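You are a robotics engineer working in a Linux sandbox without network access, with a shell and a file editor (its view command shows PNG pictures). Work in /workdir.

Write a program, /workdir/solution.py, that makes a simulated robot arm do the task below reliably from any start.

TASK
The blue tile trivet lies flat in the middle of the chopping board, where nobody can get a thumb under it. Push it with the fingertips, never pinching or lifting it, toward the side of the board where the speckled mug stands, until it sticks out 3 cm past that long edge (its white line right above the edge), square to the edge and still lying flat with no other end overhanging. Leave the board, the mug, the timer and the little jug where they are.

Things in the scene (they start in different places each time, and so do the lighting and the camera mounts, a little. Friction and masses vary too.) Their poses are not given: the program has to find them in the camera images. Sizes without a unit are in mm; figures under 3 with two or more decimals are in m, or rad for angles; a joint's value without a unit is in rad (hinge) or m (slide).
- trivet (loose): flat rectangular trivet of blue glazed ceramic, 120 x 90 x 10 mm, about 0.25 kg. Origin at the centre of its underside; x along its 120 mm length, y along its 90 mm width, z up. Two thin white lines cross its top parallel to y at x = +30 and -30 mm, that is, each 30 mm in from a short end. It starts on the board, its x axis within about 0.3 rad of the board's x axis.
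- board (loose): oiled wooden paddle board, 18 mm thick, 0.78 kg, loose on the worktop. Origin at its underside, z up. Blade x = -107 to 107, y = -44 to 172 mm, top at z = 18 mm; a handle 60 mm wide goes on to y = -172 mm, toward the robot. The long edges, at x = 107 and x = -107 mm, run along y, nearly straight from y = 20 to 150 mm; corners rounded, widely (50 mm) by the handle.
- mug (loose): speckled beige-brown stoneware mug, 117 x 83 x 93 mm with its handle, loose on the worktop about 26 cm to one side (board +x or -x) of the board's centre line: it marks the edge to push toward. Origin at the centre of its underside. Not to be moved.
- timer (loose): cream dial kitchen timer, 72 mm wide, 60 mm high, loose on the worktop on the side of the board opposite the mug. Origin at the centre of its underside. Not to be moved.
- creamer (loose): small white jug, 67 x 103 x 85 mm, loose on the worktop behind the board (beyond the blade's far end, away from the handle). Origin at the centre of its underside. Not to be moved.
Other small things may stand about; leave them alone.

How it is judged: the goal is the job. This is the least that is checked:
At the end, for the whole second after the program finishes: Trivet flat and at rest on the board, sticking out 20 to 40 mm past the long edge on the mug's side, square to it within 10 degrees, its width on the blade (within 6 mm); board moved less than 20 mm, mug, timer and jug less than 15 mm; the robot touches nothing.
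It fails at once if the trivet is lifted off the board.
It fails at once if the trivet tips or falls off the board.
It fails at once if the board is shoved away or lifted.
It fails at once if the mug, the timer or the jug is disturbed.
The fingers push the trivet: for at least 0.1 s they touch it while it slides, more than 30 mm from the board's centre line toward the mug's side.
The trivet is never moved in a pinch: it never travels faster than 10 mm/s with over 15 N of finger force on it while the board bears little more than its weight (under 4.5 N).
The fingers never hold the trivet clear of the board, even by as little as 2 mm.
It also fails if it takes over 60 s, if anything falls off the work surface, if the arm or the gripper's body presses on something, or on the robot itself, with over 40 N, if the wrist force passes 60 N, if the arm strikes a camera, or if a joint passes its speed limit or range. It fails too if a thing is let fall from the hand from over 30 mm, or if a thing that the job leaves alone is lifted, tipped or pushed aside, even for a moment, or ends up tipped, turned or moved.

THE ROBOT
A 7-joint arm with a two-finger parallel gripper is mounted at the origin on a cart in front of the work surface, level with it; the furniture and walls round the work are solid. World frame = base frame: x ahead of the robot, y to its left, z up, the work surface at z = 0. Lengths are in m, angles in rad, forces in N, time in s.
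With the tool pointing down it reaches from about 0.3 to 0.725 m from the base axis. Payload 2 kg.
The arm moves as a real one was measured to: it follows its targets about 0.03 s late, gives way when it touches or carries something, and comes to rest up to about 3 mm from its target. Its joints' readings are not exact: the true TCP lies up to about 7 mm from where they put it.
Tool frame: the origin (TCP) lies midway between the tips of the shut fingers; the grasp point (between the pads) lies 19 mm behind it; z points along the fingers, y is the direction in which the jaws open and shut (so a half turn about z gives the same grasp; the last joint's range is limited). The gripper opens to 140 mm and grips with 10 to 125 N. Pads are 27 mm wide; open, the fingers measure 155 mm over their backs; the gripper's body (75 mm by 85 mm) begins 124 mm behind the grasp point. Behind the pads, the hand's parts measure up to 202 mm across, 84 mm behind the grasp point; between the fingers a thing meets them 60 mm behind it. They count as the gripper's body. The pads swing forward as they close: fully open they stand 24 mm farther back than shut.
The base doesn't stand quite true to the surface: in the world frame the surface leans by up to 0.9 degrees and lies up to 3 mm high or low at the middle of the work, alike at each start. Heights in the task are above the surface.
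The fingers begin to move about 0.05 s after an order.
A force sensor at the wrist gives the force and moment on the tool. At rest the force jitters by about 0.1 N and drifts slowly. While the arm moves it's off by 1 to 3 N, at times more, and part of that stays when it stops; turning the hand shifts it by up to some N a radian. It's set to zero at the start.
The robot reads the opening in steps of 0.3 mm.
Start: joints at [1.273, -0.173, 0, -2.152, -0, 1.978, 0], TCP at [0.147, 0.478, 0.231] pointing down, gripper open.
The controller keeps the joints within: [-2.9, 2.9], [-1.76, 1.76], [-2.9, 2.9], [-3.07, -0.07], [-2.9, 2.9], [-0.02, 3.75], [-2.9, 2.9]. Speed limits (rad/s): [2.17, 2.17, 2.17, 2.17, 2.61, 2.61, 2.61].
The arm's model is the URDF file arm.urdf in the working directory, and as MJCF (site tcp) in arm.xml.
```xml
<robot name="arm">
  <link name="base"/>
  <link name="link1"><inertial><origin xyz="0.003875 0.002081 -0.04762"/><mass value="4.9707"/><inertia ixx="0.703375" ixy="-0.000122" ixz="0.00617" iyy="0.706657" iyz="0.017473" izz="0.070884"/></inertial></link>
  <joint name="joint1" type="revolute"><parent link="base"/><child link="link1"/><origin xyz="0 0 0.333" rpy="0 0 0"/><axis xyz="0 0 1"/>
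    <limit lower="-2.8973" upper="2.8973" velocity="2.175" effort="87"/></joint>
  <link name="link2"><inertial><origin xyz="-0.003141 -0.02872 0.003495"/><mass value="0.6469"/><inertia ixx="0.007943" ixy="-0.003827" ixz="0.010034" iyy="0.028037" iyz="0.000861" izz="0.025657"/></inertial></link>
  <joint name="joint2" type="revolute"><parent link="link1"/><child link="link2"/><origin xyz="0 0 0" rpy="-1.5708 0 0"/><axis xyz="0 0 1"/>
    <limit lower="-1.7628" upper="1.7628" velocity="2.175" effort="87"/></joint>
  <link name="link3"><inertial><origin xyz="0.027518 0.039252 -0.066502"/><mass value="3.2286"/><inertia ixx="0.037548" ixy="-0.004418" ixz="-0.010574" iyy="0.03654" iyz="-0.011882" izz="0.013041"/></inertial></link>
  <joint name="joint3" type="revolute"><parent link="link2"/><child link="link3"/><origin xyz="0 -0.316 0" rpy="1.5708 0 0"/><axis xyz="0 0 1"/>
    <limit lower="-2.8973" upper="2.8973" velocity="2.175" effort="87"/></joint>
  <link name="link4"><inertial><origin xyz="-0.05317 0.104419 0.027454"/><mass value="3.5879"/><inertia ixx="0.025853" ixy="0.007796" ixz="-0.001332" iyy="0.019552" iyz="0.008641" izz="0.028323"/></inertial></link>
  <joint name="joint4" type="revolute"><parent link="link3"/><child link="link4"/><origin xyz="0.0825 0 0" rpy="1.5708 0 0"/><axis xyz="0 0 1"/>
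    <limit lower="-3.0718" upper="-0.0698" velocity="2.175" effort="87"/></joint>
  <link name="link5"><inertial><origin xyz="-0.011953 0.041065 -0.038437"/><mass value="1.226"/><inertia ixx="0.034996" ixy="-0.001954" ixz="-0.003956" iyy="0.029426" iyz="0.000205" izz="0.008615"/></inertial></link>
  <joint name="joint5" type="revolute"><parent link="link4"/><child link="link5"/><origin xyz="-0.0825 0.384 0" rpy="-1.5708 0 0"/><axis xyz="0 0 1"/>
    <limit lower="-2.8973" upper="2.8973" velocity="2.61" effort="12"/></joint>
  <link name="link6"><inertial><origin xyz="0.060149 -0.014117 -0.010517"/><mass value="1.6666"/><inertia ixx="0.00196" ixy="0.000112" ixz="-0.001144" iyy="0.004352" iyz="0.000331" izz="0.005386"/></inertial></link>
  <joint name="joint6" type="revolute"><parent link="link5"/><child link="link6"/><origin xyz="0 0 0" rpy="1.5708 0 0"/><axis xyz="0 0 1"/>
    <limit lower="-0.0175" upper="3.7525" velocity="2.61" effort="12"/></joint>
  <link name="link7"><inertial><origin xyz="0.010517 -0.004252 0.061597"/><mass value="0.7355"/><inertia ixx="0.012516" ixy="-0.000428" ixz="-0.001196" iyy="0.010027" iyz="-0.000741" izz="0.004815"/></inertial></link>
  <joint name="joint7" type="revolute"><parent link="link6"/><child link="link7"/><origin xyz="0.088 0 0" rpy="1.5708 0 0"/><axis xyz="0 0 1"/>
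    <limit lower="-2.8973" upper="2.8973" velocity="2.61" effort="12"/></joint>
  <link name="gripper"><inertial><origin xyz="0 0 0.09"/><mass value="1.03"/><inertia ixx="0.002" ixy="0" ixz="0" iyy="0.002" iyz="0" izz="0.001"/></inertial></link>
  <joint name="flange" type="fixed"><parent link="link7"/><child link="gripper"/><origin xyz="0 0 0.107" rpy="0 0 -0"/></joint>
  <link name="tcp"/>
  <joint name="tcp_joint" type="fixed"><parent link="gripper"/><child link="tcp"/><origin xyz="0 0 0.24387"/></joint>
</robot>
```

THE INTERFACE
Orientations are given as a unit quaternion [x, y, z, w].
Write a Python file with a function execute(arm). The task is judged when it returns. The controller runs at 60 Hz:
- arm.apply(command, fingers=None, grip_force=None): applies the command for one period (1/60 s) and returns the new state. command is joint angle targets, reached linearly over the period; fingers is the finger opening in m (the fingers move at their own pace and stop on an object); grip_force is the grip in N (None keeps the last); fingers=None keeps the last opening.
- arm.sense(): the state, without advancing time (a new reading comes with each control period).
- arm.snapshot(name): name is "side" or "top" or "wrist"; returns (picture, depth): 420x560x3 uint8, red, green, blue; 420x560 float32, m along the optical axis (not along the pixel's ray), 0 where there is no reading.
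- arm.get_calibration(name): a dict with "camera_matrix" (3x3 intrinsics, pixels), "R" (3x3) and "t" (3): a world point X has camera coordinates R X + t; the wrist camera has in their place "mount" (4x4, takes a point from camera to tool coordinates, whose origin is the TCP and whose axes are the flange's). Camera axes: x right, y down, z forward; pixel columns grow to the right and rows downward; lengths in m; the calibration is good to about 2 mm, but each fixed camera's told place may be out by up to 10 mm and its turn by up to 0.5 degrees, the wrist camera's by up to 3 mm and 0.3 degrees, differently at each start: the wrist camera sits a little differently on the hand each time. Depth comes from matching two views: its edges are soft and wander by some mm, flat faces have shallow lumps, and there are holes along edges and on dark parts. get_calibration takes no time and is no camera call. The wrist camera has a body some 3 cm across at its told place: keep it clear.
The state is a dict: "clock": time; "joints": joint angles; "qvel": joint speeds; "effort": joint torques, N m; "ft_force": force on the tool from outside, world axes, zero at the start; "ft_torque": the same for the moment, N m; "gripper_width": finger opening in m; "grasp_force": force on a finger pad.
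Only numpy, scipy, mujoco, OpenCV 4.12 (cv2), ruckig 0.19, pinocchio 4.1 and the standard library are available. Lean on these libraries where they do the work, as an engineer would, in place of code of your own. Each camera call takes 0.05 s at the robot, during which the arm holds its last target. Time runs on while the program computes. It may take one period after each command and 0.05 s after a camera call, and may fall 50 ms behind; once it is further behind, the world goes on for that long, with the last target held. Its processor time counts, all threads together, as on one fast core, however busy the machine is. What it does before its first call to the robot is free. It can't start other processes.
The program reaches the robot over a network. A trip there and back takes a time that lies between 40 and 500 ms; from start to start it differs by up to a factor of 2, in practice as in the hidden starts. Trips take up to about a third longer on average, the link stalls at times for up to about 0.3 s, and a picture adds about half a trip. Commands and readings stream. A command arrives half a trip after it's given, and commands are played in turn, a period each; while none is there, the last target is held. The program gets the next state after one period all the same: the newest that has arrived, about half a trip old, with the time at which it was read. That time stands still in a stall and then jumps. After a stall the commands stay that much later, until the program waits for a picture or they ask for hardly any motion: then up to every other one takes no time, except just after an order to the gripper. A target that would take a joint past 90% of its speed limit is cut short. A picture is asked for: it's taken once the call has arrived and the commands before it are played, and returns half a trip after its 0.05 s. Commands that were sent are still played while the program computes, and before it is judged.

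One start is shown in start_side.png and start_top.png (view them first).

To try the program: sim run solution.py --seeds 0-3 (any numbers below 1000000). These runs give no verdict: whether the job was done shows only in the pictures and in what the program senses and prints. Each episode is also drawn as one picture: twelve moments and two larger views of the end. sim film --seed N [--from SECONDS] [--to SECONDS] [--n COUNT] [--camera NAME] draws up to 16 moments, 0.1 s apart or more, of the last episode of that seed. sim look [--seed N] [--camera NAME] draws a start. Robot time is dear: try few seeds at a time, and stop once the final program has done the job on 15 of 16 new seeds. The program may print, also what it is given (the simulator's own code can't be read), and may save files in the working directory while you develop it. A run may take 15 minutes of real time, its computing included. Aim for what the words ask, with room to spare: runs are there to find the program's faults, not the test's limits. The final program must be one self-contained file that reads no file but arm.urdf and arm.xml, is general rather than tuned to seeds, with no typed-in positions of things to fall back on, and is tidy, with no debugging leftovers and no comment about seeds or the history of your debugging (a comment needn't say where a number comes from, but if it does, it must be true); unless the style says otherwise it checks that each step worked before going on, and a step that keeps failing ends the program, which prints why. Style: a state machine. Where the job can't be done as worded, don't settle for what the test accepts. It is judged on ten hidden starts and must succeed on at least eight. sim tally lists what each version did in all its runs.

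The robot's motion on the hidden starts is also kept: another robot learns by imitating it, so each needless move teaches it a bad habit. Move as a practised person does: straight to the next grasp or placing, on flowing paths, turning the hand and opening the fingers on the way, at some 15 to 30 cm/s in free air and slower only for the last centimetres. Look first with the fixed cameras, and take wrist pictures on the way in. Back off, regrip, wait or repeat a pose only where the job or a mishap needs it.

View /workdir/start_side.png

View /workdir/start_top.png

```bash
cd /workdir; ls -la; cat arm.xml; sim --help; nproc
```

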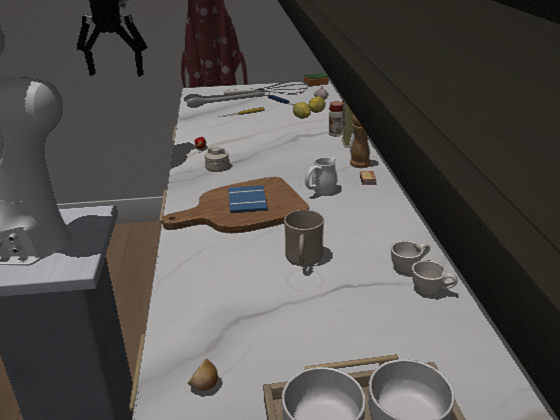

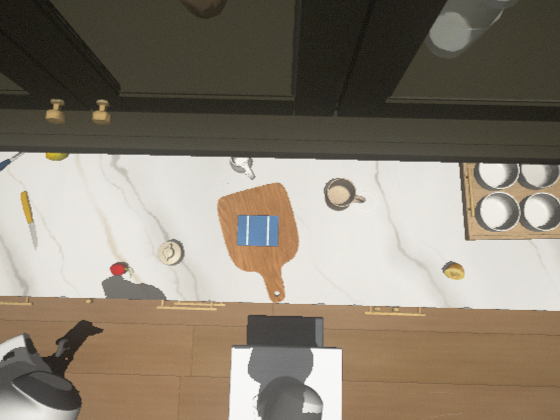

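```text
total 688
drwxr-xr-x  3 agent agent   4096 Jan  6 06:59 .
drwxr-xr-x 23 root  root    4096 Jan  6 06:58 ..
-rw-r--r--  1 agent agent   3564 Jan  1  1970 arm.urdf
-rw-r--r--  1 agent agent   2531 Jan  1  1970 arm.xml
drwxr-xr-x  2 agent agent   4096 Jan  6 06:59 pics
-rw-r--r--  1 agent agent 340956 Jan  1  1970 start_side.png
-rw-r--r--  1 agent agent 339352 Jan  1  1970 start_top.png
<mujoco model="arm">
  <compiler angle="radian" eulerseq="XYZ"/>
  <worldbody>
    <body name="link1" pos="0 0 0.333" euler="0 0 0">
      <joint name="joint1" axis="0 0 1" range="-2.8973 2.8973" armature="0.152"/>
      <inertial pos="0.003875 0.002081 -0.04762" mass="4.9707" fullinertia="0.703375 0.706657 0.070884 -0.000122 0.00617 0.017473"/>
      <body name="link2" pos="0 0 0" euler="-1.5708 0 0">
        <joint name="joint2" axis="0 0 1" range="-1.7628 1.7628" armature="0.056"/>
        <inertial pos="-0.003141 -0.02872 0.003495" mass="0.6469" fullinertia="0.007943 0.028037 0.025657 -0.003827 0.010034 0.000861"/>
        <body name="link3" pos="0 -0.316 0" euler="1.5708 0 0">
          <joint name="joint3" axis="0 0 1" range="-2.8973 2.8973" armature="0.11"/>
          <inertial pos="0.027518 0.039252 -0.066502" mass="3.2286" fullinertia="0.037548 0.03654 0.013041 -0.004418 -0.010574 -0.011882"/>
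          <body name="link4" pos="0.0825 0 0" euler="1.5708 0 0">
            <joint name="joint4" axis="0 0 1" range="-3.0718 -0.0698" armature="0.195"/>
            <inertial pos="-0.05317 0.104419 0.027454" mass="3.5879" fullinertia="0.025853 0.019552 0.028323 0.007796 -0.001332 0.008641"/>
            <body name="link5" pos="-0.0825 0.384 0" euler="-1.5708 0 0">
              <joint name="joint5" axis="0 0 1" range="-2.8973 2.8973" armature="0.11"/>
              <inertial pos="-0.011953 0.041065 -0.038437" mass="1.226" fullinertia="0.034996 0.029426 0.008615 -0.001954 -0.003956 0.000205"/>
              <body name="link6" pos="0 0 0" euler="1.5708 0 0">
                <joint name="joint6" axis="0 0 1" range="-0.0175 3.7525" armature="0.115"/>
                <inertial pos="0.060149 -0.014117 -0.010517" mass="1.6666" fullinertia="0.00196 0.004352 0.005386 0.000112 -0.001144 0.000331"/>
                <body name="link7" pos="0.088 0 0" euler="1.5708 0 0">
                  <joint name="joint7" axis="0 0 1" range="-2.8973 2.8973" armature="0.0372"/>
                  <inertial pos="0.010517 -0.004252 0.061597" mass="0.7355" fullinertia="0.012516 0.010027 0.004815 -0.000428 -0.001196 -0.000741"/>
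                  <body name="gripper" pos="0 0 0.107" euler="0 0 -0">
                    <inertial pos="0 0 0.090" mass="1.03" diaginertia="0.002 0.002 0.001"/>
                    <site name="tcp" pos="0 0 0.24387"/>
                  </body>
                </body>
              </body>
            </body>
          </body>
        </body>
      </body>
    </body>
  </worldbody>
</mujoco>usage: sim [-h] {run,look,film,tally} ...

positional arguments:
  {run,look,film,tally}

options:
  -h, --help            show this help message and exit
4
```

```bash
cd /workdir; sim run --help; sim look --help; sim film --help; sim tally; ls pics; python -c "import matplotlib; print(matplotlib.__version__)"; python --version
```

```text
usage: sim run [-h] [--seeds SEEDS] [--film] program

positional arguments:
  program

options:
  -h, --help     show this help message and exit
  --seeds SEEDS
  --film
usage: sim look [-h] [--seed SEED] [--camera CAMERA]

options:
  -h, --help       show this help message and exit
  --seed SEED
  --camera CAMERA
usage: sim film [-h] [--seed SEED] [--from START] [--to STOP] [--n N]
                [--camera CAMERA]

options:
  -h, --help       show this help message and exit
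  --seed SEED
  --from START
  --to STOP
  --n N
  --camera CAMERA
no runs yet
Python 3.13.15
Traceback (most recent call last):
  File "<string>", line 1, in <module>
    import matplotlib; print(matplotlib.__version__)
    ^^^^^^^^^^^^^^^^^
ModuleNotFoundError: No module named 'matplotlib'
```

```bash
cd /workdir; mkdir -p data; cat > probe.py <<'E'
import numpy as np, pickle, time, glob
def execute(arm):
    d={'s0':arm.sense()}
    for n in ('top','side','wrist'):
        d[n]=arm.snapshot(n); d[n+'_cal']=arm.get_calibration(n)
        print(n, arm.sense()['clock'])
    d['s1']=arm.sense()
    k=len(glob.glob('data/p*.pkl'))
    pickle.dump(d,open('data/p%d.pkl'%k,'wb'))
    print(k)
    if k==0:
        for n in ('top','side','wrist'): print(d[n+'_cal'])
        print(d['s1'])
E
time sim run probe.py --seeds 0; ls data pics
```

```text
seed 0: ran (1.7 s)
  peaks (forces smoothed over 0.04 s; joint_speed as a share of its limit): {'wrist_N': 0.03, 'joint_speed': 0.0}
  printed:
    top 0.1083
    side 0.2417
    wrist 0.375
    0
    {'camera_matrix': array([[447.45808014,   0.        , 280.07452154],
           [  0.        , 447.45808014, 208.28843738],
           [  0.        ,   0.        ,   1.        ]]), 'R': array([[-2.11196419e-04, -9.99949455e-01, -1.00520121e-02],
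           [-9.87768033e-01,  1.77601617e-03, -1.55920359e-01],
           [ 1.55930331e-01,  9.89612636e-03, -9.87718481e-01]]), 't': array([0.04566569, 0.56710406, 1.26964775])}
    {'camera_matrix': array([[556.43627695,   0.        , 279.25482362],
           [  0.        , 556.43627695, 204.48314378],
           [  0.        ,   0.        ,   1.        ]]), 'R': array([[ 0.99444572, -0.10292497, -0.02200352],
           [-0.06559148, -0.44253972, -0.89434689],
           [ 0.08231319,  0.89082268, -0.44683273]]), 't': array([-0.5390784 ,  0.08435413,  1.26396913])}
    {'camera_matrix': array([[365.62000386,   0.        , 281.89155524],
           [  0.        , 365.62000386, 214.86791513],
           [  0.        ,   0.        ,   1.        ]]), 'mount': array([[-1.78368249e-03,  9.78783371e-01,  2.04890047e-01,
            -6.90981501e-02],
           [-9.99998397e-01, -1.71427804e-03, -5.16241766e-04,
             1.95334487e-02],
           [-1.54050348e-04, -2.04890639e-01,  9.78784860e-01,
            -2.23592072e-01],
           [ 0.00000000e+00,  0.00000000e+00,  0.00000000e+00,
             1.00000000e+00]])}
    {'clock': 0.375, 'joints': array([ 1.27282317e+00, -1.74299713e-01, -1.92368082e-05, -2.15435963e+00,
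           -1.29844180e-04,  1.97885859e+00, -9.26055404e-06]), 'qvel': array([ 0.00024662, -0.00140238,  0.00155802,  0.0012607 ,  0.0028516 ,
           -0.00352652, -0.00123582]), 'effort': array([  0.0728001 , -26.20483341,  -0.08920574,  24.70890812,
             0.67057778,   2.76606291,   0.06516482]), 'ft_force': array([-0.00960362, -0.05156019,  0.09302318]), 'ft_torque': array([-0.00289721,  0.00409429, -0.00184383]), 'grasp_force': 0.0, 'gripper_width': 0.139854}
1 run
data:
p0.pkl

pics:

real	0m6.131s
user	0m0.026s
sys	0m0.004s
```

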